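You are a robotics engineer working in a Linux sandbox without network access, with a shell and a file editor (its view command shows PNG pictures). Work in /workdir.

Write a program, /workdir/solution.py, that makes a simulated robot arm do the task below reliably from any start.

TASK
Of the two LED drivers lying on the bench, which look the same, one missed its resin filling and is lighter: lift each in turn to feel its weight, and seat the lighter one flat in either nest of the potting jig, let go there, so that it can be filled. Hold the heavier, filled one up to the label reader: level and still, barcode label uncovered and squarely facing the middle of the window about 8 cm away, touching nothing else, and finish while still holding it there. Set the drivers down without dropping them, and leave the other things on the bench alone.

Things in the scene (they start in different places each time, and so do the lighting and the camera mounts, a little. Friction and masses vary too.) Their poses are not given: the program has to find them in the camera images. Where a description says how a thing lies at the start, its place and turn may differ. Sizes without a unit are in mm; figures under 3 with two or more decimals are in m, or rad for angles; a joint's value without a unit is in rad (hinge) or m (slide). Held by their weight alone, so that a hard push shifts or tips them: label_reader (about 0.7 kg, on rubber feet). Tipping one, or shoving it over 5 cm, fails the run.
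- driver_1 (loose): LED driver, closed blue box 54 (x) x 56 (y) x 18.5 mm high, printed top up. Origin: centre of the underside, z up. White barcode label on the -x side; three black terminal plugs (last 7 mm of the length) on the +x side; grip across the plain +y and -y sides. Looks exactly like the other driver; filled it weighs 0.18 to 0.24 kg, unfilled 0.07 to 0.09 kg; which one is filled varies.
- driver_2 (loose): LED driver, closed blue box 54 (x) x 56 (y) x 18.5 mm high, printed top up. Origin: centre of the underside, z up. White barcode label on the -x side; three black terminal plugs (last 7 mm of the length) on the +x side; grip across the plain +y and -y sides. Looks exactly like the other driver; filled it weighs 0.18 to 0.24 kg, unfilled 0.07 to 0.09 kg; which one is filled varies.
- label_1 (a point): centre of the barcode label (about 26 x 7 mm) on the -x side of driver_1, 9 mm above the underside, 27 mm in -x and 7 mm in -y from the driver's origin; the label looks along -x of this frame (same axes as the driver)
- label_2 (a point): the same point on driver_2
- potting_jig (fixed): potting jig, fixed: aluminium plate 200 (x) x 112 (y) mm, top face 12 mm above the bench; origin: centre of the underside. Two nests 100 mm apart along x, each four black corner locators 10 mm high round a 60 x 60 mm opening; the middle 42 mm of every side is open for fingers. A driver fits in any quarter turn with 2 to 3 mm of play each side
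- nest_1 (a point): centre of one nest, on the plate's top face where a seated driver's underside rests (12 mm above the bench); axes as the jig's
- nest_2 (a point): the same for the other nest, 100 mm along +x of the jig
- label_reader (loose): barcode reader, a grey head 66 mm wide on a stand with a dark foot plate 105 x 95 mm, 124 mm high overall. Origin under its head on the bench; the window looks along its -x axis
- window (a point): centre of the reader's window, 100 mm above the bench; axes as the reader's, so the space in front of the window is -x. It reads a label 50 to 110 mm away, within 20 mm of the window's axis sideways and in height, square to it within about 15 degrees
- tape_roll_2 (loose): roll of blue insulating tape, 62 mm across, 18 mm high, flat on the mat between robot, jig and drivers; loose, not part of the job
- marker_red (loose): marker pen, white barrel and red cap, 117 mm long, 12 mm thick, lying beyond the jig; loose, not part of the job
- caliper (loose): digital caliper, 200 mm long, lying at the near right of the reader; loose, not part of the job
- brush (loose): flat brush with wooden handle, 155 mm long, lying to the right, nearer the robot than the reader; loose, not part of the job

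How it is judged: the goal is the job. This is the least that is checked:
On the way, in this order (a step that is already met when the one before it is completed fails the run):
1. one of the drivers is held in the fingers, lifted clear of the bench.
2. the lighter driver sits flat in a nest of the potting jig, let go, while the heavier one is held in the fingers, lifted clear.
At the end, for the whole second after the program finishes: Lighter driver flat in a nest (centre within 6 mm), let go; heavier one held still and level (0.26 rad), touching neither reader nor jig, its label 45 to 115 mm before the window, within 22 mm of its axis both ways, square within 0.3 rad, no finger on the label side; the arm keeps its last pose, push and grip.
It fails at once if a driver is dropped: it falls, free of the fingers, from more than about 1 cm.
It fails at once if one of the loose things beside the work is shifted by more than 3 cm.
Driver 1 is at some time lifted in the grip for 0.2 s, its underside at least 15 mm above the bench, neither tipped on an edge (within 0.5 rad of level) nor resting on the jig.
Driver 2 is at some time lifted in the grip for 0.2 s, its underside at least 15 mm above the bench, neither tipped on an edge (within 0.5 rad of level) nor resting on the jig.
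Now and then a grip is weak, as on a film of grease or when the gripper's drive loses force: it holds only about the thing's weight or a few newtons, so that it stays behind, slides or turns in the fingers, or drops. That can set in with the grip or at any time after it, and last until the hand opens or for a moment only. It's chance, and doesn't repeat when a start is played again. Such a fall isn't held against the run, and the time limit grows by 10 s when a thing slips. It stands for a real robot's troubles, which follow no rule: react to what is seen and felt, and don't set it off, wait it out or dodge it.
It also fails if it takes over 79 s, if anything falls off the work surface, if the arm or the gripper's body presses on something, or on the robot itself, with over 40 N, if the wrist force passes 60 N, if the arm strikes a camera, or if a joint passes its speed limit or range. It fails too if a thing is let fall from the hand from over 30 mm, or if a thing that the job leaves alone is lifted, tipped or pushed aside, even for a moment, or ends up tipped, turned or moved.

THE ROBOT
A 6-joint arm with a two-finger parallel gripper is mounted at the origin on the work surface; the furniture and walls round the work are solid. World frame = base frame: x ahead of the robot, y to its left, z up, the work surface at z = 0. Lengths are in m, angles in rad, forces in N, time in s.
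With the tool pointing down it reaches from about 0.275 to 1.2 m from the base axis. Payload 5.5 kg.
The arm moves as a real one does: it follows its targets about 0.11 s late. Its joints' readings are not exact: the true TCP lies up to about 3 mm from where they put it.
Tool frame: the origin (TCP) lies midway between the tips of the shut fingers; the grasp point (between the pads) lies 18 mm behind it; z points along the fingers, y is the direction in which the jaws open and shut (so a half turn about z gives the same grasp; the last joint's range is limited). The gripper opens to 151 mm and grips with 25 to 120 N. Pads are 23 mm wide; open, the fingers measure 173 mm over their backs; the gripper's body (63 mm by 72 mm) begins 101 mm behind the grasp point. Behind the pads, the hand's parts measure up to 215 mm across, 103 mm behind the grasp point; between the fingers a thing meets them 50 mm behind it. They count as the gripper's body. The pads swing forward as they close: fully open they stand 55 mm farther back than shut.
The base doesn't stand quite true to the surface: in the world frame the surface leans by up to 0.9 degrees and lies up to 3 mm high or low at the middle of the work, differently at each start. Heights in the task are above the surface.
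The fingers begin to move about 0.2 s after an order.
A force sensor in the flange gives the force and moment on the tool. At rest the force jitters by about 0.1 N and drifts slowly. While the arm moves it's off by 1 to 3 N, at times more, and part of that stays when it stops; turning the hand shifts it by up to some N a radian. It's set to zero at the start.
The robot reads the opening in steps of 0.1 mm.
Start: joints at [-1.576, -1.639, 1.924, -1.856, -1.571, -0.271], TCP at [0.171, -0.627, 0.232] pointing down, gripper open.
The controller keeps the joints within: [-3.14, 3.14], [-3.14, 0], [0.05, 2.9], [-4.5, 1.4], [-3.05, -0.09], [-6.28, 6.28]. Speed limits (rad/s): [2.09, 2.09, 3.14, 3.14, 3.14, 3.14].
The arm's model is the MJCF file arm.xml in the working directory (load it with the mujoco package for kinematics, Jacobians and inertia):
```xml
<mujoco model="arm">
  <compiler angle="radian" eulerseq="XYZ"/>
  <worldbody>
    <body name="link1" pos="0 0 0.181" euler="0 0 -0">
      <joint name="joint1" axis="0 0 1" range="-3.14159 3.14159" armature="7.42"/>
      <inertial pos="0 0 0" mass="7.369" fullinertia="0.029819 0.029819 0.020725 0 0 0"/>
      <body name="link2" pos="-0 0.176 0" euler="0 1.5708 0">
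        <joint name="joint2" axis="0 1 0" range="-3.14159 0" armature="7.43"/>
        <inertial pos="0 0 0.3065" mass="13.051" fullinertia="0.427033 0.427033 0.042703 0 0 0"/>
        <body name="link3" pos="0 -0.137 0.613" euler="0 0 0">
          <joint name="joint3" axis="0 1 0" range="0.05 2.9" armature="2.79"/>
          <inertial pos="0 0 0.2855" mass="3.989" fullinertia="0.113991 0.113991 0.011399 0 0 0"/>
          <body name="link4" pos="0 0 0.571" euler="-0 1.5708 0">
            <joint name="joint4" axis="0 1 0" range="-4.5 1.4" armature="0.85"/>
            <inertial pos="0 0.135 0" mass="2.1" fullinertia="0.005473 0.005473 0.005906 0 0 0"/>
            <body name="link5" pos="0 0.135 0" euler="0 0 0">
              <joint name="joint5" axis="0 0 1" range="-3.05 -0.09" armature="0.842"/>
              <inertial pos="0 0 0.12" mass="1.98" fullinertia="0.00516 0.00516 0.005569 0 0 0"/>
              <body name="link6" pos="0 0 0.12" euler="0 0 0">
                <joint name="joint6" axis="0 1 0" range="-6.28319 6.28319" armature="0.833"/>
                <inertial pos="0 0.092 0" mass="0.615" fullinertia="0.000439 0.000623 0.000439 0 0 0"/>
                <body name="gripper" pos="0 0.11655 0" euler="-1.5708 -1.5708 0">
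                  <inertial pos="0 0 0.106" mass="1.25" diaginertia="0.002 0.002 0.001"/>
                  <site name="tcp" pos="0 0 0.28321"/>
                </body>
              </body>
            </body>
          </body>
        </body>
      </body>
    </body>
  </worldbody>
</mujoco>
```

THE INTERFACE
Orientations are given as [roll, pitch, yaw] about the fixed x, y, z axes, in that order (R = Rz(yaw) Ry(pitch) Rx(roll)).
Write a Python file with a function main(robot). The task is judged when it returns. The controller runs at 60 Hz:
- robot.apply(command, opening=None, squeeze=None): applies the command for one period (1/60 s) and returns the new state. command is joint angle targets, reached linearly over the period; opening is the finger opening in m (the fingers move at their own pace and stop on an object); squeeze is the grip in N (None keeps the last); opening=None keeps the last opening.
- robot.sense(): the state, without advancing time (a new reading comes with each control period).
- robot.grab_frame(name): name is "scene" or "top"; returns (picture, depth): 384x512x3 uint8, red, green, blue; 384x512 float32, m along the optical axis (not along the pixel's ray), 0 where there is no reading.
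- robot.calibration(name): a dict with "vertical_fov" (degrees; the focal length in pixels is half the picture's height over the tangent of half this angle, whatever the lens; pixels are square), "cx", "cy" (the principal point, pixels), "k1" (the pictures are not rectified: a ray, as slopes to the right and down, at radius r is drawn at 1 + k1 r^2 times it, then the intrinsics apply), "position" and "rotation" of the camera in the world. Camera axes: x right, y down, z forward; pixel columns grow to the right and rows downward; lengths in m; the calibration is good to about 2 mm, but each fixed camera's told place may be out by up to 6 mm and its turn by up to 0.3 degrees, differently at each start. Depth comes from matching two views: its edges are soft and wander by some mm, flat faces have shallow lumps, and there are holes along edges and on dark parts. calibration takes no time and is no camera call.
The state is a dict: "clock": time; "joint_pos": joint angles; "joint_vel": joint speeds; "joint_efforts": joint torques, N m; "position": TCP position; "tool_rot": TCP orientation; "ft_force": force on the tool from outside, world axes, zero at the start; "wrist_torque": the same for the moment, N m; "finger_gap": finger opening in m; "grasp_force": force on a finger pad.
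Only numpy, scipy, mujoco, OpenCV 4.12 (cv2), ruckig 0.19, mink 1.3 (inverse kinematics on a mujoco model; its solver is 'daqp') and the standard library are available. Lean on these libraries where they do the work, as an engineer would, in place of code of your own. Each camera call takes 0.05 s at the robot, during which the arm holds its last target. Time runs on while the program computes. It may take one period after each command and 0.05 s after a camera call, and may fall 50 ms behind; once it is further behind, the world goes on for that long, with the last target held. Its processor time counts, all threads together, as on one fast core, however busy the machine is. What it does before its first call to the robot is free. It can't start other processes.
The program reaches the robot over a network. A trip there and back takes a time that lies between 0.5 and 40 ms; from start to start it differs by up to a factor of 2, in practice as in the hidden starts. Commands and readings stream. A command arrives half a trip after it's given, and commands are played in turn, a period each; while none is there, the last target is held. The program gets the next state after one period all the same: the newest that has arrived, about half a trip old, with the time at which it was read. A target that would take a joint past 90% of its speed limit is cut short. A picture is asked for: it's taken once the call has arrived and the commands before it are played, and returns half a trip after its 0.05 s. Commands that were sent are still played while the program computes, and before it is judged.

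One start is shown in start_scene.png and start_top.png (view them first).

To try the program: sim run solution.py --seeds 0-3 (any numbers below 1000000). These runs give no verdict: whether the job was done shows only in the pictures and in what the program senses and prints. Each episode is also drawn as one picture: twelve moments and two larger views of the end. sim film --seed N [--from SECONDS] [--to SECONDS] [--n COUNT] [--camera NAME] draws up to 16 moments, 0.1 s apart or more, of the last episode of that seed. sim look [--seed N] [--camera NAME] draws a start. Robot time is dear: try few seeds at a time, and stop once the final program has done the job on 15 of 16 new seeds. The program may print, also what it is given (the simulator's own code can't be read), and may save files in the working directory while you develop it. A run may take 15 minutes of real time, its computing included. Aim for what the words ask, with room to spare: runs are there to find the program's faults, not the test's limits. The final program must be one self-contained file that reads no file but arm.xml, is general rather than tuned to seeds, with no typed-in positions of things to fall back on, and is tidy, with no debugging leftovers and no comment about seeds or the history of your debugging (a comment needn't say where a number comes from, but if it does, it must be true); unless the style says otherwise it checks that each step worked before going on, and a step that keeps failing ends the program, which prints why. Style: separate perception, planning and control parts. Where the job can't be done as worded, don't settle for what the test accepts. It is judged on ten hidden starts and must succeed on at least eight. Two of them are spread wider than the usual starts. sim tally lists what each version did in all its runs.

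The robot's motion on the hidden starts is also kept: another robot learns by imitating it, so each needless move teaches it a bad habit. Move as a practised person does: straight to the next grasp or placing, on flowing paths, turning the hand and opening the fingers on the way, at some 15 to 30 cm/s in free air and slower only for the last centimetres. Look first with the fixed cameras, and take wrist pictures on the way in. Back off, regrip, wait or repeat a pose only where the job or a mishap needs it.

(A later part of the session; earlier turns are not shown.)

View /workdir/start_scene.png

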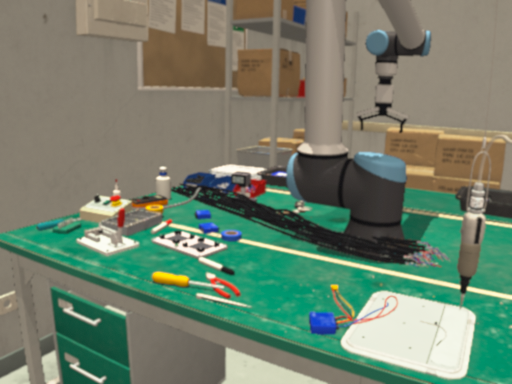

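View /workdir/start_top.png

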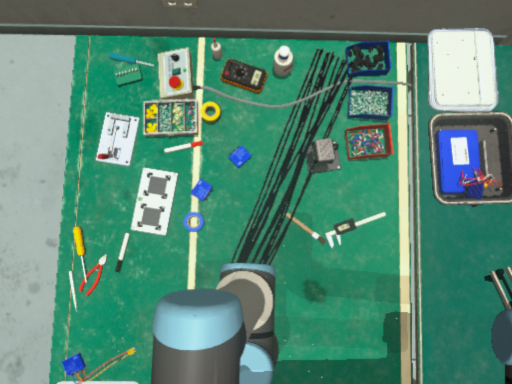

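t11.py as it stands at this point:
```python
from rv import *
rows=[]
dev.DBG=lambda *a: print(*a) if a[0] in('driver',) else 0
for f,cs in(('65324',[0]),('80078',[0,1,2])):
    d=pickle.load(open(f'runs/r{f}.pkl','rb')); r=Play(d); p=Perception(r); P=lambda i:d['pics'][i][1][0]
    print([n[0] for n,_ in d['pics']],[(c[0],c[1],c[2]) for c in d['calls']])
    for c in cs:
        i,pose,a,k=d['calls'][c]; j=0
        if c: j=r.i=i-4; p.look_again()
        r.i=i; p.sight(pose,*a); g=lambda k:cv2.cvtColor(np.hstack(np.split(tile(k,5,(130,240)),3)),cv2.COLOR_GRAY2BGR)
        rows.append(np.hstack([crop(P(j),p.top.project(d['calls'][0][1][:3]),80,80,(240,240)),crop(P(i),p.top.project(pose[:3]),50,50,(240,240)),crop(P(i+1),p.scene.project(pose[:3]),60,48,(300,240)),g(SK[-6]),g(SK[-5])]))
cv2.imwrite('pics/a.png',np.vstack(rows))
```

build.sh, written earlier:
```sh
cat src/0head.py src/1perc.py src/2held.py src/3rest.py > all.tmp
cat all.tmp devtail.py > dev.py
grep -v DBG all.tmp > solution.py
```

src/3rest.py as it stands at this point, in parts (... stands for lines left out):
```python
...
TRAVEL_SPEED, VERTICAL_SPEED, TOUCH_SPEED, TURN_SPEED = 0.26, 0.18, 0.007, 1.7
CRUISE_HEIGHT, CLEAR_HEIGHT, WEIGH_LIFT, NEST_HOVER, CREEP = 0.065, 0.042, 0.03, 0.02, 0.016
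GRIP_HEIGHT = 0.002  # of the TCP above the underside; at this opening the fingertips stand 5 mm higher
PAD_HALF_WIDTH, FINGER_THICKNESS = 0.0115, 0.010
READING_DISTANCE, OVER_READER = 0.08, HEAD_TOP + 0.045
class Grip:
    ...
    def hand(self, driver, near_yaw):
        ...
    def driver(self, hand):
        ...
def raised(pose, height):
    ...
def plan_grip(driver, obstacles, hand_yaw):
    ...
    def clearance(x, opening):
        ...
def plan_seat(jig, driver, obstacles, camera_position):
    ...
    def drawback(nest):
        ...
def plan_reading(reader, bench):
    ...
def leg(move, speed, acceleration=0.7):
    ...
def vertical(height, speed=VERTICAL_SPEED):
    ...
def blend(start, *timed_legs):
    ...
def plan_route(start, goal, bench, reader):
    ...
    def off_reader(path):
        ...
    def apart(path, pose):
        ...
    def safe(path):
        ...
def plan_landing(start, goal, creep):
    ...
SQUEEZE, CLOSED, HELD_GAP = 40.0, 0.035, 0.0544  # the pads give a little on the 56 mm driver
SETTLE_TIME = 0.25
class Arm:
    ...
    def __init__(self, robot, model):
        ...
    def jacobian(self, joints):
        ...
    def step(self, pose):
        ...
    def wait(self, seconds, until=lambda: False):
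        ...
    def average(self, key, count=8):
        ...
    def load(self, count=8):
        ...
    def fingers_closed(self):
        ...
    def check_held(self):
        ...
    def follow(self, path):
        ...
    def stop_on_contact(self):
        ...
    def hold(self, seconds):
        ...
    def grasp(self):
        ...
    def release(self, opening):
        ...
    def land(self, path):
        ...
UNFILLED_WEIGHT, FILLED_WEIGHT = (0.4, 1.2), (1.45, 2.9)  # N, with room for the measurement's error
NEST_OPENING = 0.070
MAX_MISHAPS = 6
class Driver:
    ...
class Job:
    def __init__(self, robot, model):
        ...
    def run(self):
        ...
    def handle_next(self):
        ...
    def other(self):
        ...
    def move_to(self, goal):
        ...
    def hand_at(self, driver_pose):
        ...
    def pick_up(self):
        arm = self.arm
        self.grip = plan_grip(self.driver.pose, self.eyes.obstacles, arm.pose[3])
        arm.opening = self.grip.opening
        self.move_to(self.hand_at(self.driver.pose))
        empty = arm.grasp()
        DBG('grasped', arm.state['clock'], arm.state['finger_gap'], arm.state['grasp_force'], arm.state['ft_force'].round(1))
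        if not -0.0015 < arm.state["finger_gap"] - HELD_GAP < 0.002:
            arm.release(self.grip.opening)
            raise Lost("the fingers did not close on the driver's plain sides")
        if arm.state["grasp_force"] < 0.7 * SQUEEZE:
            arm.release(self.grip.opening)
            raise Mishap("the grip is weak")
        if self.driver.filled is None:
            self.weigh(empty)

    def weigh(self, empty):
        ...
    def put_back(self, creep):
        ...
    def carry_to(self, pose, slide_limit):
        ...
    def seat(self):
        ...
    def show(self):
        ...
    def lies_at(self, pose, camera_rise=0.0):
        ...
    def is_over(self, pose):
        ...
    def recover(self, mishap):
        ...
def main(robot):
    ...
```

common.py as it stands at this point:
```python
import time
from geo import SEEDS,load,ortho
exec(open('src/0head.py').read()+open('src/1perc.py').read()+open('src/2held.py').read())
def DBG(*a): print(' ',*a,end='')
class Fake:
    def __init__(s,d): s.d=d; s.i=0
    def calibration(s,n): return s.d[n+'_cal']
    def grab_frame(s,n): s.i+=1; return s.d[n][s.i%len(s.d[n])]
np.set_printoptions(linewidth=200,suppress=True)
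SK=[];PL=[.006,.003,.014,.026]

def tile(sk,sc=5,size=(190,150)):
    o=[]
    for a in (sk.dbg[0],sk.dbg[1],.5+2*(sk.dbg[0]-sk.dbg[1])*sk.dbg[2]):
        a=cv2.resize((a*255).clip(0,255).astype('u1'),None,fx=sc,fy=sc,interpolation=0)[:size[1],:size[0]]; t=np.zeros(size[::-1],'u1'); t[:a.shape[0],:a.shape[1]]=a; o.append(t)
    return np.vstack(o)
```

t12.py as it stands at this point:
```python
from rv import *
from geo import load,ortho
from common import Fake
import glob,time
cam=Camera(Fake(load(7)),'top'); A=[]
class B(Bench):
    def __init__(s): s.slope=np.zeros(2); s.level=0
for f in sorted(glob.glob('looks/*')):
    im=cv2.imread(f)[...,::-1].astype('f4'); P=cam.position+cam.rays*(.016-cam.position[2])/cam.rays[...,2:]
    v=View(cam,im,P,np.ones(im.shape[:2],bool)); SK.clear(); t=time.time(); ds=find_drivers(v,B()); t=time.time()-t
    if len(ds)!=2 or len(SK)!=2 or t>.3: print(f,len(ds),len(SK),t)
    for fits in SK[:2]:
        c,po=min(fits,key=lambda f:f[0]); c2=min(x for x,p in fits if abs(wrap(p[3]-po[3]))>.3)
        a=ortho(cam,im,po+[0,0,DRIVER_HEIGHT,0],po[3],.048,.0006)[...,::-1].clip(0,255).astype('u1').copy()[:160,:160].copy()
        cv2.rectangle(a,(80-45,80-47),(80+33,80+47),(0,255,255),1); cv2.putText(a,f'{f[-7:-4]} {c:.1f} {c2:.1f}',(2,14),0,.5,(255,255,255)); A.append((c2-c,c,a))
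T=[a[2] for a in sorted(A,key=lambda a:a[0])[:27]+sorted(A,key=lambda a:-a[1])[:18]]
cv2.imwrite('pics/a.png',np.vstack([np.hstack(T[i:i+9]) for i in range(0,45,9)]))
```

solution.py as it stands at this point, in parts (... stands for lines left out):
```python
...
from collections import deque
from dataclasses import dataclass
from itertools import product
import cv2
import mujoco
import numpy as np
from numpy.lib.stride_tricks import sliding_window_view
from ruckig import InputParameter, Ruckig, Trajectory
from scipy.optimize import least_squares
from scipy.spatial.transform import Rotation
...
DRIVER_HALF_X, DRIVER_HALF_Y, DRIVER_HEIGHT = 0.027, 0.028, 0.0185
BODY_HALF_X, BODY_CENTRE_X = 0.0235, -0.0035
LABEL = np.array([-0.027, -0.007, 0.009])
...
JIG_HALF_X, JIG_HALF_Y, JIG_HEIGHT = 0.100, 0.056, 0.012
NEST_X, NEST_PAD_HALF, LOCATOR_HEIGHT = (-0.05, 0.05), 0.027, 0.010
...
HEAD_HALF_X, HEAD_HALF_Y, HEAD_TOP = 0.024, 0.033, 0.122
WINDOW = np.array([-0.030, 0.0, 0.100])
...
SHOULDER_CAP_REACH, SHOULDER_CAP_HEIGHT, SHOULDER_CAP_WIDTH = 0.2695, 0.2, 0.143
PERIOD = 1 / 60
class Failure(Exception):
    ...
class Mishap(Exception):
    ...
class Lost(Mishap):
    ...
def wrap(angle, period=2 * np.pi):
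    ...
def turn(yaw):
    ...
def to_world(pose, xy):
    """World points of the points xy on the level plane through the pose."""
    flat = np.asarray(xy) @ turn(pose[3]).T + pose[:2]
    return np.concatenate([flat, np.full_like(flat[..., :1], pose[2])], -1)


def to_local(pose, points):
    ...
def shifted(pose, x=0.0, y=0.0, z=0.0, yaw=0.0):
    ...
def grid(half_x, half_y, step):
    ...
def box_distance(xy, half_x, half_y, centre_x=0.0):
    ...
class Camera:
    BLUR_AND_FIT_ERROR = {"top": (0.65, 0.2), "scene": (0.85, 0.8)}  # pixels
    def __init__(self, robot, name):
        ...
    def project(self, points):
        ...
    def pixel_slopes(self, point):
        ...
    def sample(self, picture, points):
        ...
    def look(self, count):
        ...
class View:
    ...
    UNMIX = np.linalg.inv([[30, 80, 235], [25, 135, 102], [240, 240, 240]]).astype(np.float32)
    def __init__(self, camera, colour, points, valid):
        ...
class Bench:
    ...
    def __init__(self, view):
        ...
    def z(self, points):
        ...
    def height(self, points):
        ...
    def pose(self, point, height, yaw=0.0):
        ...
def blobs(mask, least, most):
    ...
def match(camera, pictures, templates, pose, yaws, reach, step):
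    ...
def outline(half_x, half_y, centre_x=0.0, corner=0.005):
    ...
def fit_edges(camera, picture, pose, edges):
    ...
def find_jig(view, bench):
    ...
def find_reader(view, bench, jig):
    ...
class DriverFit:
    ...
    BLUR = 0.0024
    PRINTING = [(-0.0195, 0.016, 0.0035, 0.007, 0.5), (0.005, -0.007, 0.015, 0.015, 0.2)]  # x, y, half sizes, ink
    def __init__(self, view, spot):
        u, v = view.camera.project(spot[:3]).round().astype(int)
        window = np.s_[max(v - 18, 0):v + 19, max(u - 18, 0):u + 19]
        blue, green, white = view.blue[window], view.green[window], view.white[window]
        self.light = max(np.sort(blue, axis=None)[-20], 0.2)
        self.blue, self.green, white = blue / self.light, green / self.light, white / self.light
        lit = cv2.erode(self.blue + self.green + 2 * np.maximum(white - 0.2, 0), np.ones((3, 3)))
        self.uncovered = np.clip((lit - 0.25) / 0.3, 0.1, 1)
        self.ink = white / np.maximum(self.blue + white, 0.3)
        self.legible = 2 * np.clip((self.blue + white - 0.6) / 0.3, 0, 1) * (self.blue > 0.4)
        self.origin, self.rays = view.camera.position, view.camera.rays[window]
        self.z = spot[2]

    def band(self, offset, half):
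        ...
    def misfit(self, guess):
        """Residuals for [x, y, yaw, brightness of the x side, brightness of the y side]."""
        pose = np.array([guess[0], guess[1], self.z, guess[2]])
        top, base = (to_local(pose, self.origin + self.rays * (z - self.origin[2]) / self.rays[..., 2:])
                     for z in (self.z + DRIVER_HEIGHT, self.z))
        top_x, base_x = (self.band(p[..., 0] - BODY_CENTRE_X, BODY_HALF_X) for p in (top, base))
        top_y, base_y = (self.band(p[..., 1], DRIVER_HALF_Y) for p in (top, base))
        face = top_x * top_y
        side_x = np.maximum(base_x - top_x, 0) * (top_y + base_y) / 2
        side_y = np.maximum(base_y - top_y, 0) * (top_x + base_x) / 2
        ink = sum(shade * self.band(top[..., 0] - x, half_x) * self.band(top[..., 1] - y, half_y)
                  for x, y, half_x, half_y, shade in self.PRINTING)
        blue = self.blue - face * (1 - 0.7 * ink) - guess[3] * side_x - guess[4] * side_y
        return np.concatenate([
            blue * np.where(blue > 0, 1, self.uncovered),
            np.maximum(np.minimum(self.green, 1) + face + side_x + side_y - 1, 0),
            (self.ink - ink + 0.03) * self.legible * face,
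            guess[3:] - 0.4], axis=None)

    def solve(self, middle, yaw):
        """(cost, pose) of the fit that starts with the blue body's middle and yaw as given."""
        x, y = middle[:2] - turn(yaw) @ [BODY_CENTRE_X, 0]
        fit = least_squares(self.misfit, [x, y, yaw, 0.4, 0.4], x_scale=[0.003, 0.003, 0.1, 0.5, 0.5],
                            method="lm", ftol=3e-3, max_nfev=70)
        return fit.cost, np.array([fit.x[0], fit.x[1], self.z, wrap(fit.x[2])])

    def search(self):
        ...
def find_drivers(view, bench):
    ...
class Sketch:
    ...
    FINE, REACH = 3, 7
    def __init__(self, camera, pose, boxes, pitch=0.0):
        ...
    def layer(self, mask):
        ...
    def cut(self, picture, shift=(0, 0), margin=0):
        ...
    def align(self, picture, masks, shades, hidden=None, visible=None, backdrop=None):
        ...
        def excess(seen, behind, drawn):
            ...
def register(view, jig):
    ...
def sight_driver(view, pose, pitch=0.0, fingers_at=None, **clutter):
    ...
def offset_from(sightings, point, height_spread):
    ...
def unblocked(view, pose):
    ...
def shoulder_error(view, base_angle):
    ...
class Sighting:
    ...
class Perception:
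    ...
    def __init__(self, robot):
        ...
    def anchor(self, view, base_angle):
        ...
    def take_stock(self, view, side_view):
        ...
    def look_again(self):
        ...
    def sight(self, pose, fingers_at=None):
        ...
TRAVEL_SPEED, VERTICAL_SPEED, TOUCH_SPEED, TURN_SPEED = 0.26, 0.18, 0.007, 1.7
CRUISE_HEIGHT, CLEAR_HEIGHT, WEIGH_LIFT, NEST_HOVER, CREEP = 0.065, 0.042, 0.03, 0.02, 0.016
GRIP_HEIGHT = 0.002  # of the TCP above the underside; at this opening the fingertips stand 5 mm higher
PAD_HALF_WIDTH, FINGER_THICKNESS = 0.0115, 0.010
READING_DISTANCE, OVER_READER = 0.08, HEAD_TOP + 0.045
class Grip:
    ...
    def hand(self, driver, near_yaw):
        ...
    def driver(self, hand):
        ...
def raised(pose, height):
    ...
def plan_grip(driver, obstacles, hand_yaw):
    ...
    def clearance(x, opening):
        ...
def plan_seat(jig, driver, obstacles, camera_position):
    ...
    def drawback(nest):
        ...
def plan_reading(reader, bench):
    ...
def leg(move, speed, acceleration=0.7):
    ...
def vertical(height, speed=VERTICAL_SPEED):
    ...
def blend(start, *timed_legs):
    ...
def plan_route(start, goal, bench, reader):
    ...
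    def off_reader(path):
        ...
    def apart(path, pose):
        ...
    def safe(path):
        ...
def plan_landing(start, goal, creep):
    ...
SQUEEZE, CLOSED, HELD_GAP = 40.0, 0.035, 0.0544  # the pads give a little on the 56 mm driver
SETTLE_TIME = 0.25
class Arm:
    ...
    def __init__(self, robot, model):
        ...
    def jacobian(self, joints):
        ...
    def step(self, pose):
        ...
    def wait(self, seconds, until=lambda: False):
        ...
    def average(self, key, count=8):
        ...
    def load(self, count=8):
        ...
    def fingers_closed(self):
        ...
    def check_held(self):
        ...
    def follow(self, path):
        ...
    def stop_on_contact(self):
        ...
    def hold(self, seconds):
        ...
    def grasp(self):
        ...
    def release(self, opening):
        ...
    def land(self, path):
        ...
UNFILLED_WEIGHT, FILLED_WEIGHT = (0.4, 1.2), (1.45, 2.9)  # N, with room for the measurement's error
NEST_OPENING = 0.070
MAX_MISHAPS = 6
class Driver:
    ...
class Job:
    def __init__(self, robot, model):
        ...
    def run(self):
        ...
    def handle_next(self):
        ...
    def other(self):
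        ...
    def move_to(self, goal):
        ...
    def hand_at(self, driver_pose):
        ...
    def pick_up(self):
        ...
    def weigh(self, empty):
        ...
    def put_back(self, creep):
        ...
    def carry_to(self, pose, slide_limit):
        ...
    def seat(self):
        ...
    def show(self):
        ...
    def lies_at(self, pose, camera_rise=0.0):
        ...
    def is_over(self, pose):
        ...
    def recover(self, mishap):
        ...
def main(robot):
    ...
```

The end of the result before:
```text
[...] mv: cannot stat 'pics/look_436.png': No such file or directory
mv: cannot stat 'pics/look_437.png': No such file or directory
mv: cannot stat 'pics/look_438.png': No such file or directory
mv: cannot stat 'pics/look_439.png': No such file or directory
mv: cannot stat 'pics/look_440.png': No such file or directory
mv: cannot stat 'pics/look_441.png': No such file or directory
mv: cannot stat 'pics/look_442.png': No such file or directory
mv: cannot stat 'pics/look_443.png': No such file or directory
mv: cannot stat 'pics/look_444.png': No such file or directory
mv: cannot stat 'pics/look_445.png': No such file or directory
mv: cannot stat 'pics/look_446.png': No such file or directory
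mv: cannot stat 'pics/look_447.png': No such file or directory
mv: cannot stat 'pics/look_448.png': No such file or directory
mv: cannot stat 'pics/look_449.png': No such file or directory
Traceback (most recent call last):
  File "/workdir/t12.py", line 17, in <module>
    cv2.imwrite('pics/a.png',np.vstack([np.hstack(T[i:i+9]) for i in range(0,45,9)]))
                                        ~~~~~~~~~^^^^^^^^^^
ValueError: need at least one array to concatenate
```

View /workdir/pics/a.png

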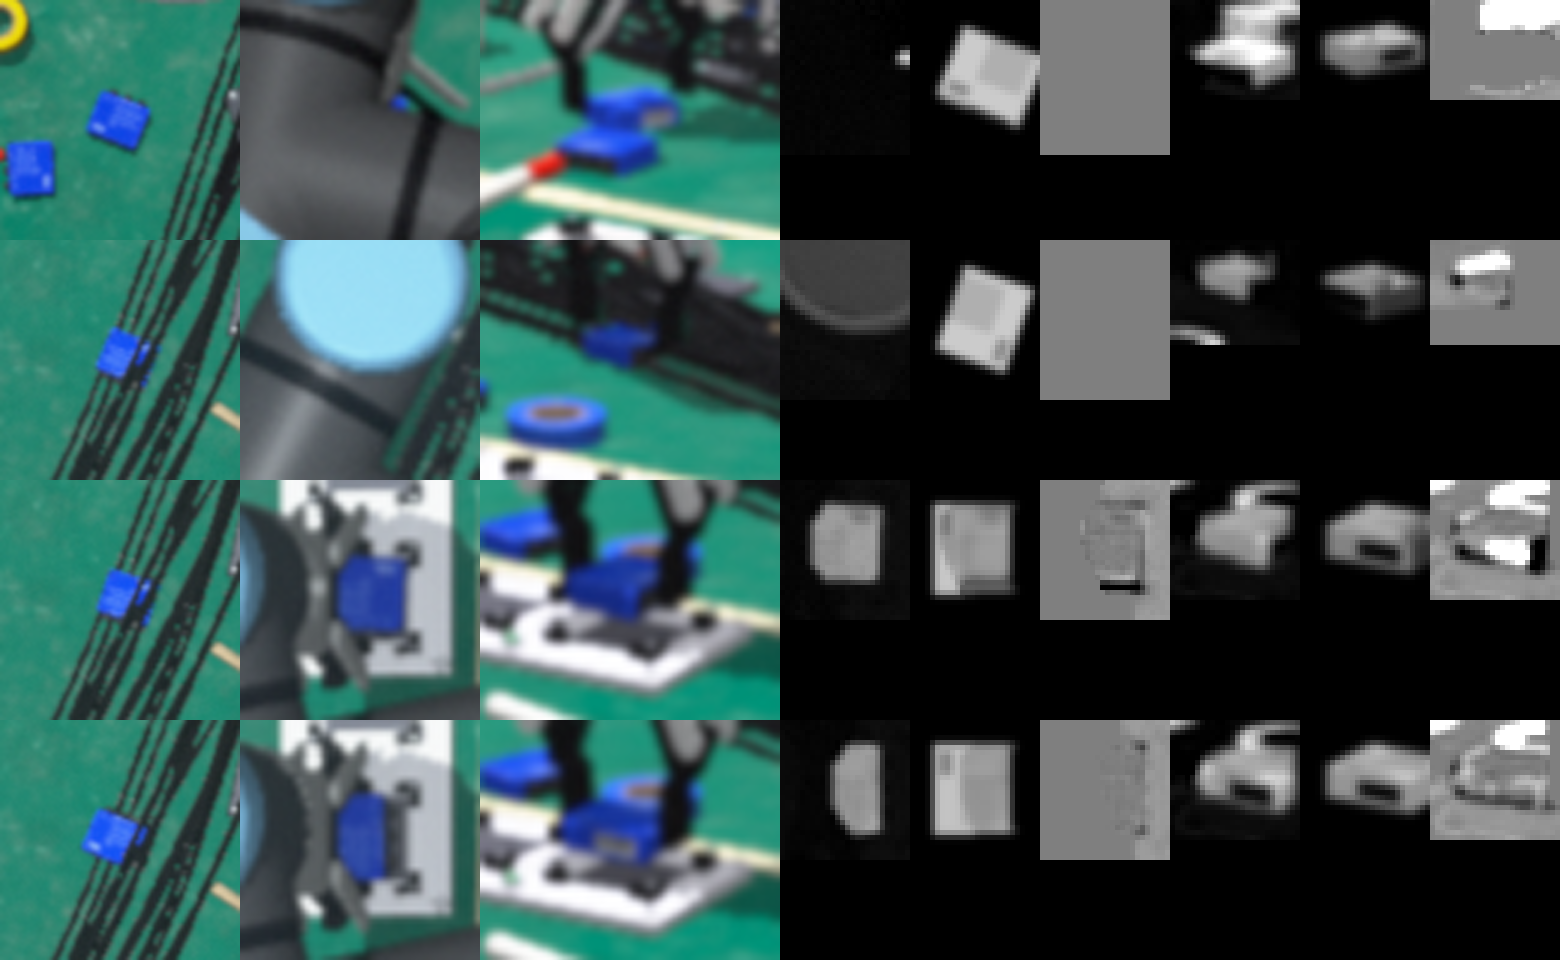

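```bash
cd /workdir; ls pics | grep look | wc -l; ls -t pics | head -4; sim look --seed 300 --camera top
```

```text
175
look_175.png
look_174.png
look_173.png
look_172.png
picture: /workdir/pics/look_176.png
```

```bash
cd /workdir; for i in $(seq 26 175); do mv pics/look_$i.png looks/$((i+274)).png; done; sed -i 's/if not -0.0015 < arm.state/if not -0.0007 < arm.state/' src/3rest.py; sh build.sh; python t11.py | grep ^driver; python t12.py
```

View /workdir/pics/a.png

```text
driver 1.9 [ 0.5805  0.1083 -0.0009  1.6091] -0.0013
driver 1.3 [ 0.6341  0.0098 -0.0002 -0.392 ] -0.0001
driver 5.3 [0.5039 0.1351 0.0016 2.8875] 0.0005
driver 1.7 [ 0.4618 -0.0431  0.0007  2.7707] -0.0022
driver 1.7 [ 0.4616 -0.0437  0.0007  2.8529] -0.002
driver 5.3 [0.5039 0.1351 0.0016 2.8875] 0.0003
driver 1.9 [ 0.4669 -0.0307  0.0007 -0.3803] -0.001
driver 5.3 [0.5039 0.1351 0.0016 2.8875] 0.0004
looks/301.png 2 2 0.3564910888671875
looks/302.png 2 2 0.3294496536254883
looks/303.png 2 2 0.31150174140930176
looks/304.png 2 2 0.33836817741394043
looks/305.png 2 2 0.37917351722717285
looks/306.png 2 2 0.3467681407928467
looks/308.png 2 2 0.3305652141571045
looks/309.png 2 2 0.3662426471710205
looks/310.png 2 2 0.30838608741760254
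looks/311.png 2 2 0.36557435989379883
looks/312.png 2 2 0.3669557571411133
looks/313.png 2 2 0.3672504425048828
looks/314.png 2 2 0.3617570400238037
looks/315.png 2 2 0.3644256591796875
looks/316.png 2 2 0.3525838851928711
looks/317.png 2 2 0.35939645767211914
looks/318.png 2 2 0.34366703033447266
looks/319.png 2 2 0.3740861415863037
looks/321.png 2 2 0.3700857162475586
looks/323.png 2 2 0.34943675994873047
looks/324.png 2 2 0.3461747169494629
looks/325.png 2 2 0.3552110195159912
looks/326.png 2 2 0.33077073097229004
looks/327.png 2 2 0.342972993850708
looks/328.png 2 2 0.36783623695373535
looks/329.png 2 2 0.3575451374053955
looks/330.png 2 2 0.3316020965576172
looks/331.png 2 2 0.330303430557251
looks/332.png 2 2 0.33076024055480957
looks/333.png 2 2 0.3470578193664551
looks/336.png 2 2 0.33030176162719727
looks/338.png 2 2 0.3556501865386963
looks/339.png 2 2 0.3307211399078369
looks/340.png 2 2 0.34345412254333496
looks/341.png 2 2 0.34911561012268066
looks/342.png 2 2 0.33461523056030273
looks/343.png 2 2 0.375110387802124
looks/344.png 2 2 0.33037853240966797
looks/345.png 2 2 0.371502161026001
looks/346.png 2 2 0.3353750705718994
looks/347.png 2 2 0.33063673973083496
looks/348.png 2 2 0.3249778747558594
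looks/349.png 2 2 0.4121530055999756
looks/350.png 2 2 0.33093953132629395
looks/351.png 2 2 0.3247711658477783
looks/352.png 2 2 0.33170580863952637
looks/353.png 2 2 0.3604741096496582
looks/354.png 2 2 0.3434126377105713
looks/355.png 2 2 0.30277061462402344
looks/356.png 2 2 0.3755323886871338
looks/358.png 2 2 0.37129664421081543
looks/359.png 2 2 0.3305838108062744
looks/360.png 2 2 0.33452939987182617
looks/361.png 2 2 0.3155074119567871
looks/364.png 2 2 0.3462083339691162
looks/365.png 2 2 0.34997105598449707
looks/367.png 2 2 0.35807132720947266
looks/369.png 2 2 0.37862110137939453
looks/370.png 2 2 0.30934929847717285
looks/371.png 2 2 0.33326268196105957
looks/372.png 2 2 0.3476574420928955
looks/373.png 2 2 0.33165621757507324
looks/374.png 2 2 0.35186123847961426
looks/375.png 2 2 0.32877469062805176
looks/376.png 2 2 0.3076930046081543
looks/377.png 2 2 0.3426547050476074
looks/378.png 2 2 0.3094654083251953
looks/379.png 2 2 0.3499152660369873
looks/380.png 2 2 0.36441516876220703
looks/381.png 2 2 0.3187592029571533
looks/383.png 2 2 0.33754420280456543
looks/384.png 2 2 0.35155773162841797
looks/385.png 2 2 0.3810412883758545
looks/386.png 2 2 0.3526902198791504
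looks/387.png 2 2 0.4143064022064209
looks/389.png 2 2 0.3424410820007324
looks/390.png 2 2 0.38259291648864746
looks/391.png 2 2 0.36104583740234375
looks/392.png 2 2 0.35956478118896484
looks/393.png 2 2 0.3548574447631836
looks/394.png 2 2 0.3167109489440918
looks/395.png 2 2 0.3630220890045166
looks/396.png 2 2 0.32721424102783203
looks/397.png 2 2 0.32253336906433105
looks/398.png 2 2 0.4376108646392822
looks/399.png 2 2 0.34772348403930664
looks/400.png 2 2 0.44060349464416504
looks/401.png 2 2 0.3371608257293701
looks/402.png 2 2 0.3127427101135254
looks/403.png 2 2 0.32120442390441895
looks/404.png 2 2 0.31691551208496094
looks/405.png 2 2 0.31665802001953125
looks/406.png 2 2 0.37563204765319824
looks/407.png 2 2 0.3610820770263672
looks/408.png 2 2 0.3568754196166992
looks/409.png 2 2 0.3228645324707031
looks/410.png 2 2 0.3622267246246338
looks/411.png 2 2 0.34563612937927246
looks/412.png 2 2 0.31777071952819824
looks/413.png 2 2 0.3463146686553955
looks/414.png 2 2 0.30492305755615234
looks/415.png 2 2 0.33858394622802734
looks/416.png 2 2 0.38162732124328613
looks/417.png 2 2 0.3713102340698242
looks/418.png 2 2 0.332674503326416
looks/419.png 2 2 0.34212327003479004
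looks/420.png 2 2 0.38382601737976074
looks/422.png 2 2 0.33168673515319824
looks/423.png 2 2 0.32100915908813477
looks/424.png 2 2 0.35307979583740234
looks/426.png 2 2 0.31806421279907227
looks/427.png 2 2 0.3423154354095459
looks/429.png 2 2 0.30860400199890137
looks/430.png 2 2 0.3480551242828369
looks/432.png 2 2 0.32644152641296387
looks/433.png 2 2 0.3248419761657715
looks/434.png 2 2 0.32740020751953125
looks/435.png 2 2 0.32343602180480957
looks/436.png 2 2 0.3865170478820801
looks/437.png 2 2 0.3755002021789551
looks/438.png 2 2 0.3035287857055664
looks/439.png 2 2 0.3289332389831543
looks/440.png 2 2 0.31717801094055176
looks/441.png 2 2 0.3239893913269043
looks/442.png 2 2 0.3733863830566406
looks/443.png 2 2 0.3872642517089844
looks/444.png 2 2 0.35166025161743164
looks/445.png 2 2 0.3106980323791504
looks/446.png 2 2 0.36483049392700195
looks/447.png 2 2 0.37709879875183105
looks/448.png 2 2 0.33446455001831055
looks/449.png 2 2 0.38842058181762695
```

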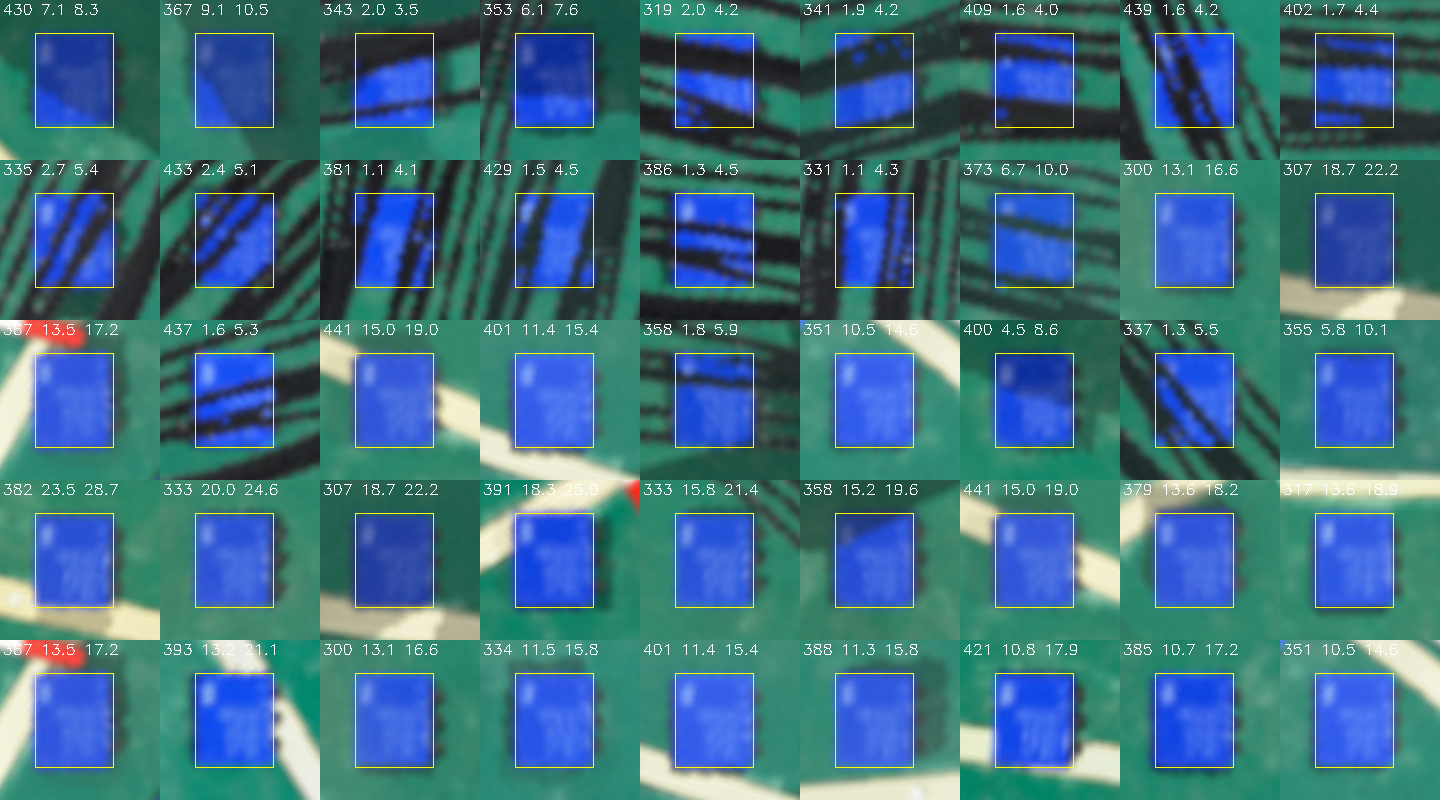

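```bash
cd /workdir; python - <<'E'
def sub(s,a,b):
    assert a in s,a
    return s.replace(a,b)
s=open('src/1perc.py').read()
s=sub(s,"self.blue, self.green, white = blue / self.light,","self.blue, self.green, white = np.maximum(blue, 0) / self.light,")
s=sub(s,"        return np.concatenate([\n            blue","        legible = self.legible * face\n        haze = np.clip(np.average(self.ink - ink, weights=legible + 1e-9), -0.04, 0.08)\n        return np.concatenate([\n            blue")
s=sub(s,"(self.ink - ink + 0.03) * self.legible * face","(self.ink - ink - haze) * legible")
s=sub(s,"ftol=3e-3, max_nfev=70","ftol=1e-2, max_nfev=70")
open('src/1perc.py','w').write(s)
s=open('t12.py').read().replace(" or t>.3","").replace("    for fits in SK[:2]:","    find_jig(v,B())\n    for fits in SK[:2]:").replace("class B(","JS=[]\ndev.DBG=lambda *a: JS.append(([0]+sorted(a[1]))[-2:]) if a[0]=='jig' else 0\nclass B(")+"print(np.min(JS,0),np.max(JS,0),t)\n"
open('t12.py','w').write(s)
E
sh build.sh; python t12.py; sed -n '/^class Sketch/,/^class Arm/p' solution.py; awk 'length>120' solution.py
```

View /workdir/pics/a.png

```text
[0.   0.48] [0.5 0.8] 0.2798900604248047
class Sketch:
    """Boxes [low corner, high corner] at a pose, drawn as a camera would see them."""
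    FINE, REACH = 3, 7

    def __init__(self, camera, pose, boxes, pitch=0.0):
        boxes = np.array(boxes)
        level, axes = Rotation.from_euler("yz", [[0, pose[3]], [pitch, pose[3]]]).as_matrix()
        pixels = camera.project(np.array(list(product(*boxes[0].T))) @ level.T + pose[:3])
        self.corner, far = pixels.min(0).astype(int) - 4, pixels.max(0).astype(int) + 6
        self.size, self.camera = far - self.corner, camera
        rays = camera.rays[self.corner[1]:far[1], self.corner[0]:far[0]] @ axes
        rays = cv2.resize(rays.astype(np.float32), None, fx=self.FINE, fy=self.FINE).transpose(2, 0, 1).copy()
        pivot = boxes[0].mean(0)
        origin = pivot + (camera.position - pose[:3] - level @ pivot) @ axes
        depth = np.full(rays.shape[1:], 9.0)
        self.box, self.face = np.full(depth.shape, -1), np.full(depth.shape, -1)
        for index, box in enumerate(boxes):
            crossings = (box - origin)[..., None, None] / rays
            entries = crossings.min(0)
            entry = entries.max(0)
            hit = (entry < crossings.max(0).min(0)) & (entry < depth)
            depth[hit], self.box[hit], self.face[hit] = entry[hit], index, entries[:, hit].argmax(0)
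        self.hits = origin + (rays * depth).transpose(1, 2, 0)

    def layer(self, mask):
        soft = cv2.GaussianBlur(mask.astype(np.float32), None, self.camera.blur * self.FINE)
        return cv2.resize(soft, self.size, interpolation=cv2.INTER_AREA)

    def cut(self, picture, shift=(0, 0), margin=0):
        move = np.c_[np.eye(2), self.corner + shift - margin]
        return cv2.warpAffine(picture, move, self.size + 2 * margin, flags=cv2.INTER_CUBIC | cv2.WARP_INVERSE_MAP)

    def align(self, picture, masks, shades, hidden=None, visible=None, backdrop=None):
        """Slide the shaded masks over the picture; returns (pixel shift, its information matrix, misfit).

        The first mask is the top face, whose shade may vary with shadows. `hidden` marks parts of the
        sketch to ignore; `visible` marks usable pixels; up to `backdrop` may show beside the boxes.
        """
        layers, usual = np.dstack([self.layer(m) for m in masks]), np.array(shades, float)
        beside = self.layer(self.box < 0)
        shown = 1.0 if hidden is None else np.clip(1 - 2 * self.layer(hidden), 0, 1)
        pictures = (picture, np.ones_like(picture) if visible is None else visible,
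                    np.zeros_like(picture) if backdrop is None else backdrop)

        def excess(seen, behind, drawn):
            return seen - drawn - np.clip(seen - drawn, 0, behind * beside)

        seen, usable, behind = (sliding_window_view(self.cut(p, margin=self.REACH), beside.shape) for p in pictures)
        shifts = grid(self.REACH, self.REACH, 1)[..., ::-1]
        costs = excess(seen, behind, layers @ usual) ** 2 * usable + 0.05 * (1 - usable) * (1 - beside)
        costs = (costs * shown).sum((2, 3)) + 0.04 * (shifts ** 2).sum(-1)
        shift, shades = shifts.reshape(-1, 2)[costs.argmin()], usual
        top, face, count = layers[..., 0].copy(), self.layer(masks[0] > 0), len(usual)
        stiffness = np.diag([0.5] * count + [0.001] * 2)
        for _ in range(8):
            seen, usable, behind = (self.cut(p, shift) for p in pictures)
            weight = np.clip(usable, 0, 1) * shown
            inner = weight * np.clip((face - 0.55) / 0.3, 0, 1)
            lit, plain = (cv2.GaussianBlur(p * inner, None, 0.9) + 0.005
                          for p in (seen - layers[..., 1:] @ shades[1:], top * shades[0]))
            layers[..., 0] = top * np.clip(lit / plain, 0.5, 1.6)
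            drawn = layers @ shades
            miss = excess(seen, behind, drawn)
            down, right = np.gradient(drawn)
            slopes = np.dstack([layers, -right, -down]).reshape(-1, count + 2)
            weighted = slopes.T * (weight / (1 + (miss / 0.15) ** 2)).ravel()
            spread = np.linalg.inv(weighted @ slopes + stiffness)
            step = spread @ (weighted @ miss.ravel() + stiffness @ np.r_[usual - shades, 0, 0])
            shades, shift = np.maximum(shades + step[:count], 0.4 * usual), shift + np.clip(step[count:], -1, 1)
        nearby = cv2.dilate(1 - beside, np.ones((5, 5)))
        misfit = (weight * nearby * miss ** 2).sum() / ((weight * drawn ** 2).sum() + 0.01)
        return shift, np.linalg.inv(0.2 ** 2 * spread[count:, count:] + self.camera.fit_error ** 2 * np.eye(2)), misfit


def register(view, jig):
    """Correct a camera's told place so that it sees the jig at the given pose."""
    boxes = [[(-JIG_HALF_X, -JIG_HALF_Y, -JIG_HEIGHT), (JIG_HALF_X, JIG_HALF_Y, 0)]]
    for nest, sx, sy, (x, y) in product(NEST_X, (-1, 1), (-1, 1), [(0.021, 0.030), (0.030, 0.021)]):
        boxes.append([(nest + sx * x, sy * y, 0), (nest + sx * 0.036, sy * 0.036, LOCATOR_HEIGHT)])
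    camera = view.camera
    for _ in range(2):
        sketch = Sketch(camera, jig, boxes)
        side_x, side_y, top = ((sketch.box == 0) & (sketch.face == axis) for axis in range(3))
        pads = top & np.any([box_distance(sketch.hits, NEST_PAD_HALF, NEST_PAD_HALF, x) < 0 for x in NEST_X], 0)
        shift, _, _ = sketch.align(view.colour[..., 0] / 255,
                                   [top & ~pads, side_x, side_y, pads, sketch.box > 0, sketch.box < 0],
                                   [0.85, 0.5, 0.5, 0.35, 0.13, 0.15])
        camera.position -= np.linalg.pinv(camera.pixel_slopes(jig[:3])) @ shift
        if abs(shift).max() < Sketch.REACH - 1:
            break


def sight_driver(view, pose, pitch=0.0, fingers_at=None, **clutter):
    """Align a drawn driver with the blue in the picture, ignoring what the fingers may hide."""
    plug_face = BODY_CENTRE_X + BODY_HALF_X
    boxes = [[(-DRIVER_HALF_X, -DRIVER_HALF_Y, 0), (plug_face, DRIVER_HALF_Y, DRIVER_HEIGHT)],
             [(plug_face, -0.024, 0.003), (0.025, 0.024, 0.014)]]
    hidden = None
    if fingers_at is not None:
        near = np.sign(to_local(pose, view.camera.position)[1])
        finger = [(fingers_at - 0.013, near * DRIVER_HALF_Y, 0.002), (fingers_at + 0.013, near * 0.046, 0.08)]
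        hidden = Sketch(view.camera, pose, [boxes[0], finger]).box == 1
    sketch = Sketch(view.camera, pose, boxes, pitch)
    side_x, side_y, top = ((sketch.box == 0) & (sketch.face == axis) for axis in range(3))
    label = (abs(sketch.hits - LABEL) < [0.001, 0.014, 0.0045]).all(-1)
    ink = sum(shade * (box_distance(sketch.hits - [x, y, 0], half_x, half_y) < 0)
              for x, y, half_x, half_y, shade in DriverFit.PRINTING)
    return sketch.align(np.maximum(view.blue, 0), [top * (1 - 0.7 * ink), side_x & ~label, side_y],
                        [0.8, 0.5, 0.5], hidden, **clutter)


def offset_from(sightings, point, height_spread):
    """Most likely offset of a driver from an expected point, given (camera, pixel shift, information)."""
    information, pull = np.diag(1 / np.square([0.003, 0.003, height_spread])), np.zeros(3)
    for camera, shift, certainty in sightings:
        slopes = camera.pixel_slopes(point)
        information = information + slopes.T @ certainty @ slopes
        pull += slopes.T @ certainty @ shift
    return np.linalg.solve(information, pull)


def unblocked(view, pose):
    """Pixels in which nothing stands well in front of a driver at the pose."""
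    towards = view.camera.position - pose[:3]
    lead = (view.points - pose[:3]) @ towards / np.linalg.norm(towards)
    blocked = ((lead > 0.06) & (view.points[..., 2] > pose[2]) | (lead > 0.3)).astype(np.float32)
    blocked = cv2.morphologyEx(blocked, cv2.MORPH_OPEN, np.ones((3, 3)))
    return 1 - cv2.dilate(blocked, np.ones((3, 3)))


def shoulder_error(view, base_angle):
    """How far from its true place the top view shows the light blue cap of the arm's shoulder."""
    cap = shifted(np.array([0, 0, SHOULDER_CAP_HEIGHT, base_angle + np.pi / 2]), SHOULDER_CAP_REACH)
    cells = grid(0.04, 0.1, 0.0008)
    red, green, blue = cv2.split(view.camera.sample(view.colour, to_world(cap, cells)))
    light_blue = (blue > 1.3 * red) & (green > 1.15 * red) & (blue > 1.05 * green) & (blue < 1.45 * green) & (blue > 60)
    for blob in blobs(light_blue, 1500, 8000):
        front, (right, left) = np.percentile(cells[blob, 0], 97), np.percentile(cells[blob, 1], [1, 99])
        error = turn(cap[3]) @ [front, (left + right) / 2]
        if abs(left - right - SHOULDER_CAP_WIDTH) < 0.008 and np.linalg.norm(error) < 0.016:
            return error
    return np.zeros(2)


@dataclass
class Sighting:
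    """A driver as seen, against where it was expected."""
    found: bool
    offset: np.ndarray
    rise: float
    pitch: float


class Perception:
    """What the two fixed cameras know of the bench."""

    def __init__(self, robot):
        self.top, self.scene = Camera(robot, "top"), Camera(robot, "scene")
        view, side_view = self.top.look(3), self.scene.look(1)
        self.anchor(view, robot.sense()["joint_pos"][0])
        self.bench = Bench(view)
        self.jig = find_jig(view, self.bench)
        self.reader = find_reader(view, self.bench, self.jig)
        register(side_view, self.jig)
        self.take_stock(view, side_view)

    def anchor(self, view, base_angle):
        """Tie the top camera to the arm: sideways by the shoulder, in height by the bench, which is near z = 0."""
        axis = self.top.rotation[:, 2]
        middle = self.top.position - axis * self.top.position[2] / axis[2]
        error = np.r_[shoulder_error(view, base_angle), 0.85 * Bench(view).z(middle)]
        self.top.position -= error
        view.points -= error

    def take_stock(self, view, side_view):
        self.drivers = find_drivers(view, self.bench)
        if len(self.drivers) < 2:
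            raise Failure(f"only {len(self.drivers)} of the two drivers can be seen lying flat")
        raised = view.in_reach & (cv2.blur(self.bench.height(view.points), (3, 3)) > 0.005)
        self.obstacles = view.points[raised & (view.green < 0.35) & ((view.colour[..., 0] > 90) | (view.blue > 0.25))]
        self.backdrop = cv2.dilate(np.maximum(side_view.blue, 0), np.ones((3, 3)))

    def look_again(self):
        self.take_stock(self.top.look(3), self.scene.look(1))

    def sight(self, pose, fingers_at=None):
        """Look with both cameras at a driver that should be at the pose."""
        view, side_view = self.top.look(1), self.scene.look(1)
        above = sight_driver(view, pose, 0.0, fingers_at, visible=unblocked(view, pose))
        visible, backdrop = unblocked(side_view, pose), self.backdrop.copy()
        if any(np.linalg.norm(driver[:3] - pose[:3]) < 0.01 for driver in self.drivers):  # it is not its own backdrop
            footprint = grid(DRIVER_HALF_X + 0.005, DRIVER_HALF_Y + 0.005, 0.06).reshape(-1, 2)
            corners = np.vstack([to_world(shifted(pose, z=z), footprint) for z in (-0.005, DRIVER_HEIGHT + 0.005)])
            cv2.fillConvexPoly(backdrop, cv2.convexHull(self.scene.project(corners).round().astype(np.int32)), 0)
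        aside = {pitch: sight_driver(side_view, pose, pitch, fingers_at, visible=visible, backdrop=backdrop)
                 for pitch in (0.0, -0.25, 0.25, -0.6, 0.6)}
        pitch = min(aside, key=lambda p: aside[p][2] * (1.7 if p else 1.0) + (0.005 if p else 0.0))
        sightings = [(self.scene, *aside[0.0][:2])] + [(self.top, *above[:2])] * bool(above[2] < 0.06)
        return Sighting(found=aside[0.0][2] < 0.3, offset=offset_from(sightings, pose[:3], 0.0012)[:2],
                        rise=offset_from(sightings, pose[:3], 0.02)[2], pitch=pitch)


# ---------------------------------------------------------------- planning

TRAVEL_SPEED, VERTICAL_SPEED, TOUCH_SPEED, TURN_SPEED = 0.26, 0.18, 0.007, 1.7
CRUISE_HEIGHT, CLEAR_HEIGHT, WEIGH_LIFT, NEST_HOVER, CREEP = 0.065, 0.042, 0.03, 0.02, 0.016
GRIP_HEIGHT = 0.002  # of the TCP above the underside; at this opening the fingertips stand 5 mm higher
PAD_HALF_WIDTH, FINGER_THICKNESS = 0.0115, 0.010
READING_DISTANCE, OVER_READER = 0.08, HEAD_TOP + 0.045


@dataclass
class Grip:
    """The hand's place on a driver, and the finger opening to come and go with."""
    x: float
    z: float
    yaw: float
    opening: float

    def hand(self, driver, near_yaw):
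        pose = shifted(driver, self.x, 0, self.z, self.yaw)
        pose[3] = near_yaw + wrap(pose[3] - near_yaw)
        if abs(pose[3]) > 5.4:  # the last joint's range
            pose[3] = wrap(pose[3])
        return pose

    def driver(self, hand):
        return shifted(shifted(hand, yaw=-self.yaw), -self.x, 0, -self.z)


def raised(pose, height):
    return shifted(pose, z=height)


def plan_grip(driver, obstacles, hand_yaw):
    """A grip across the plain sides, as central and wide as the things beside the driver allow."""
    near = to_local(driver, obstacles[obstacles[:, 2] > driver[2] + 0.003])
    gap = box_distance(near, DRIVER_HALF_X, DRIVER_HALF_Y)
    near = near[(gap > 0.005) & (gap < 0.05)]

    def clearance(x, opening):
        return box_distance(near, PAD_HALF_WIDTH, opening / 2 + FINGER_THICKNESS, x).min(initial=0.007)

    x, opening = max(product(-0.002 + np.linspace(-0.004, 0.006, 6), (0.080, 0.075, 0.070)),
                     key=lambda c: clearance(*c) - 0.3 * abs(c[0] + 0.002) + 0.2 * c[1])
    height = GRIP_HEIGHT
    if clearance(x, opening) < 0:  # no room beside it: wide fingers stand higher and pass over low things
        opening, height = 0.088, GRIP_HEIGHT + 0.004
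    yaw = hand_yaw + wrap(driver[3] - hand_yaw, np.pi)
    if abs(yaw) > np.pi:
        yaw -= np.pi * np.sign(yaw)
    return Grip(x, height, yaw - driver[3], opening)


def plan_seat(jig, driver, obstacles, camera_position):
    """A free nest, and a turn in it, at which the top camera sees past the wrist and between the fingers."""
    things = obstacles[obstacles[:, 2] > jig[2] + LOCATOR_HEIGHT - 0.002]
    things = things[box_distance(to_local(driver, things), DRIVER_HALF_X, DRIVER_HALF_Y) > 0.005]

    def drawback(nest):
        taken = (box_distance(to_local(nest, things), 0.045, 0.016) < 0).sum() > 10
        return taken, np.hypot(*nest[:2])

    seat = min((shifted(jig, x) for x in NEST_X), key=drawback)
    along, across = abs(to_local(seat, camera_position))
    seat[3] = driver[3] + wrap(seat[3] + np.pi / 2 * (across > along) - driver[3], np.pi)
    return seat


def plan_reading(reader, bench):
    """The driver's pose with its label squarely before the middle of the window."""
    label = shifted(reader, WINDOW[0] - READING_DISTANCE, WINDOW[1], yaw=np.pi)
    return shifted(bench.pose(label, WINDOW[2], label[3]), *-LABEL)


def leg(move, speed, acceleration=0.7):
    """A jerk-limited straight move from rest to rest, as one offset per period."""
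    length = max(np.linalg.norm(move[:3]), abs(move[3]) * speed / TURN_SPEED, 1e-9)
    request, profile = InputParameter(1), Trajectory(1)
    request.current_position, request.target_position = [0.0], [length]
    request.max_velocity, request.max_acceleration, request.max_jerk = [speed], [acceleration], [8 * acceleration]
    Ruckig(1).calculate(request, profile)
    times = np.minimum(np.arange(1, profile.duration / PERIOD + 1) * PERIOD, profile.duration)
    return np.outer([profile.at_time(t)[0][0] / length for t in times], move)


def vertical(height, speed=VERTICAL_SPEED):
    return leg(np.array([0, 0, height, 0]), speed)


def blend(start, *timed_legs):
    """The path made by overlapping legs, each given as (first period, offsets)."""
    path = np.tile(start, (max(first + len(offsets) for first, offsets in timed_legs), 1))
    for first, offsets in timed_legs:
        path[first:first + len(offsets)] += offsets
        path[first + len(offsets):] += offsets[-1]
    return path


def plan_route(start, goal, bench, reader):
    """One arch up, across and down, as round as the things on the bench allow, and round or over the reader."""
    head = to_world(reader, grid(HEAD_HALF_X + 0.01, HEAD_HALF_Y, 0.033).reshape(-1, 2))

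    def off_reader(path):
        dx, dy = (head[:, axis] - path[:, axis, None] for axis in (0, 1))
        cos, sin = np.cos(path[:, 3:]), np.sin(path[:, 3:])
        beside = box_distance(np.dstack([cos * dx + sin * dy, cos * dy - sin * dx]), 0.035, 0.075).min(1)
        return np.maximum(beside, bench.height(path) - HEAD_TOP - 0.01)

    def apart(path, pose):
        return np.linalg.norm((path - pose) * [1, 1, 0, 0.05], axis=1) > 0.002

    def safe(path):
        low = bench.height(path) < CLEAR_HEIGHT
        return not (low & apart(path, start) & apart(path, goal)).any() and off_reader(path).min() >= margin

    margin = min(0.025, *off_reader(np.array([start, goal]))) - 0.003
    straight = leg((goal - start) * [1, 1, 0, 1], TRAVEL_SPEED)
    away = ((start + goal) / 2 - reader) * [1, 1, 0, 0]
    bow = np.outer(np.sin(np.linspace(0, np.pi, len(straight))) ** 2, away / np.linalg.norm(away))
    lowest = CRUISE_HEIGHT if apart(start[None], goal) else 0.0
    swerves = [s for s in (0.0, 0.015, 0.03, 0.05, 0.08) if s <= 0.05 * (len(straight) * PERIOD) ** 2]
    for height, swerve in [(lowest, s) for s in swerves] + [(OVER_READER, 0.0)]:
        cruise = max(start[2], goal[2], bench.z(goal) + height)
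        up, across, down = vertical(cruise - start[2]), straight + swerve * bow, vertical(goal[2] - cruise)
        leave = next((t for t in range(0, len(up), 2) if safe(blend(start, (0, up), (t, across)))), len(up))
        for sink in range(max(len(up) - 8, 0), max(leave + len(across), len(up)) + 3, 2):
            path = blend(start, (0, up), (leave, across), (sink, down))
            if safe(path):
                return path
    raise Failure("there is no way past the reader")


def plan_landing(start, goal, creep):
    """Line up over the goal while sinking, creep through the last `creep` metres, and slow again to touch down."""
    approach = goal - start
    approach[2] = min(approach[2] + creep, 0)
    depth = start[2] + approach[2] - goal[2]
    return blend(start, (0, leg(approach, VERTICAL_SPEED)), (0, vertical(-max(depth / 2 - 0.001, 0), TOUCH_SPEED)),
                 (0, vertical(-depth / 2 - 0.005, TOUCH_SPEED)))


# ---------------------------------------------------------------- control

SQUEEZE, CLOSED, HELD_GAP = 40.0, 0.035, 0.0544  # the pads give a little on the 56 mm driver
SETTLE_TIME = 0.25


class Arm:
```

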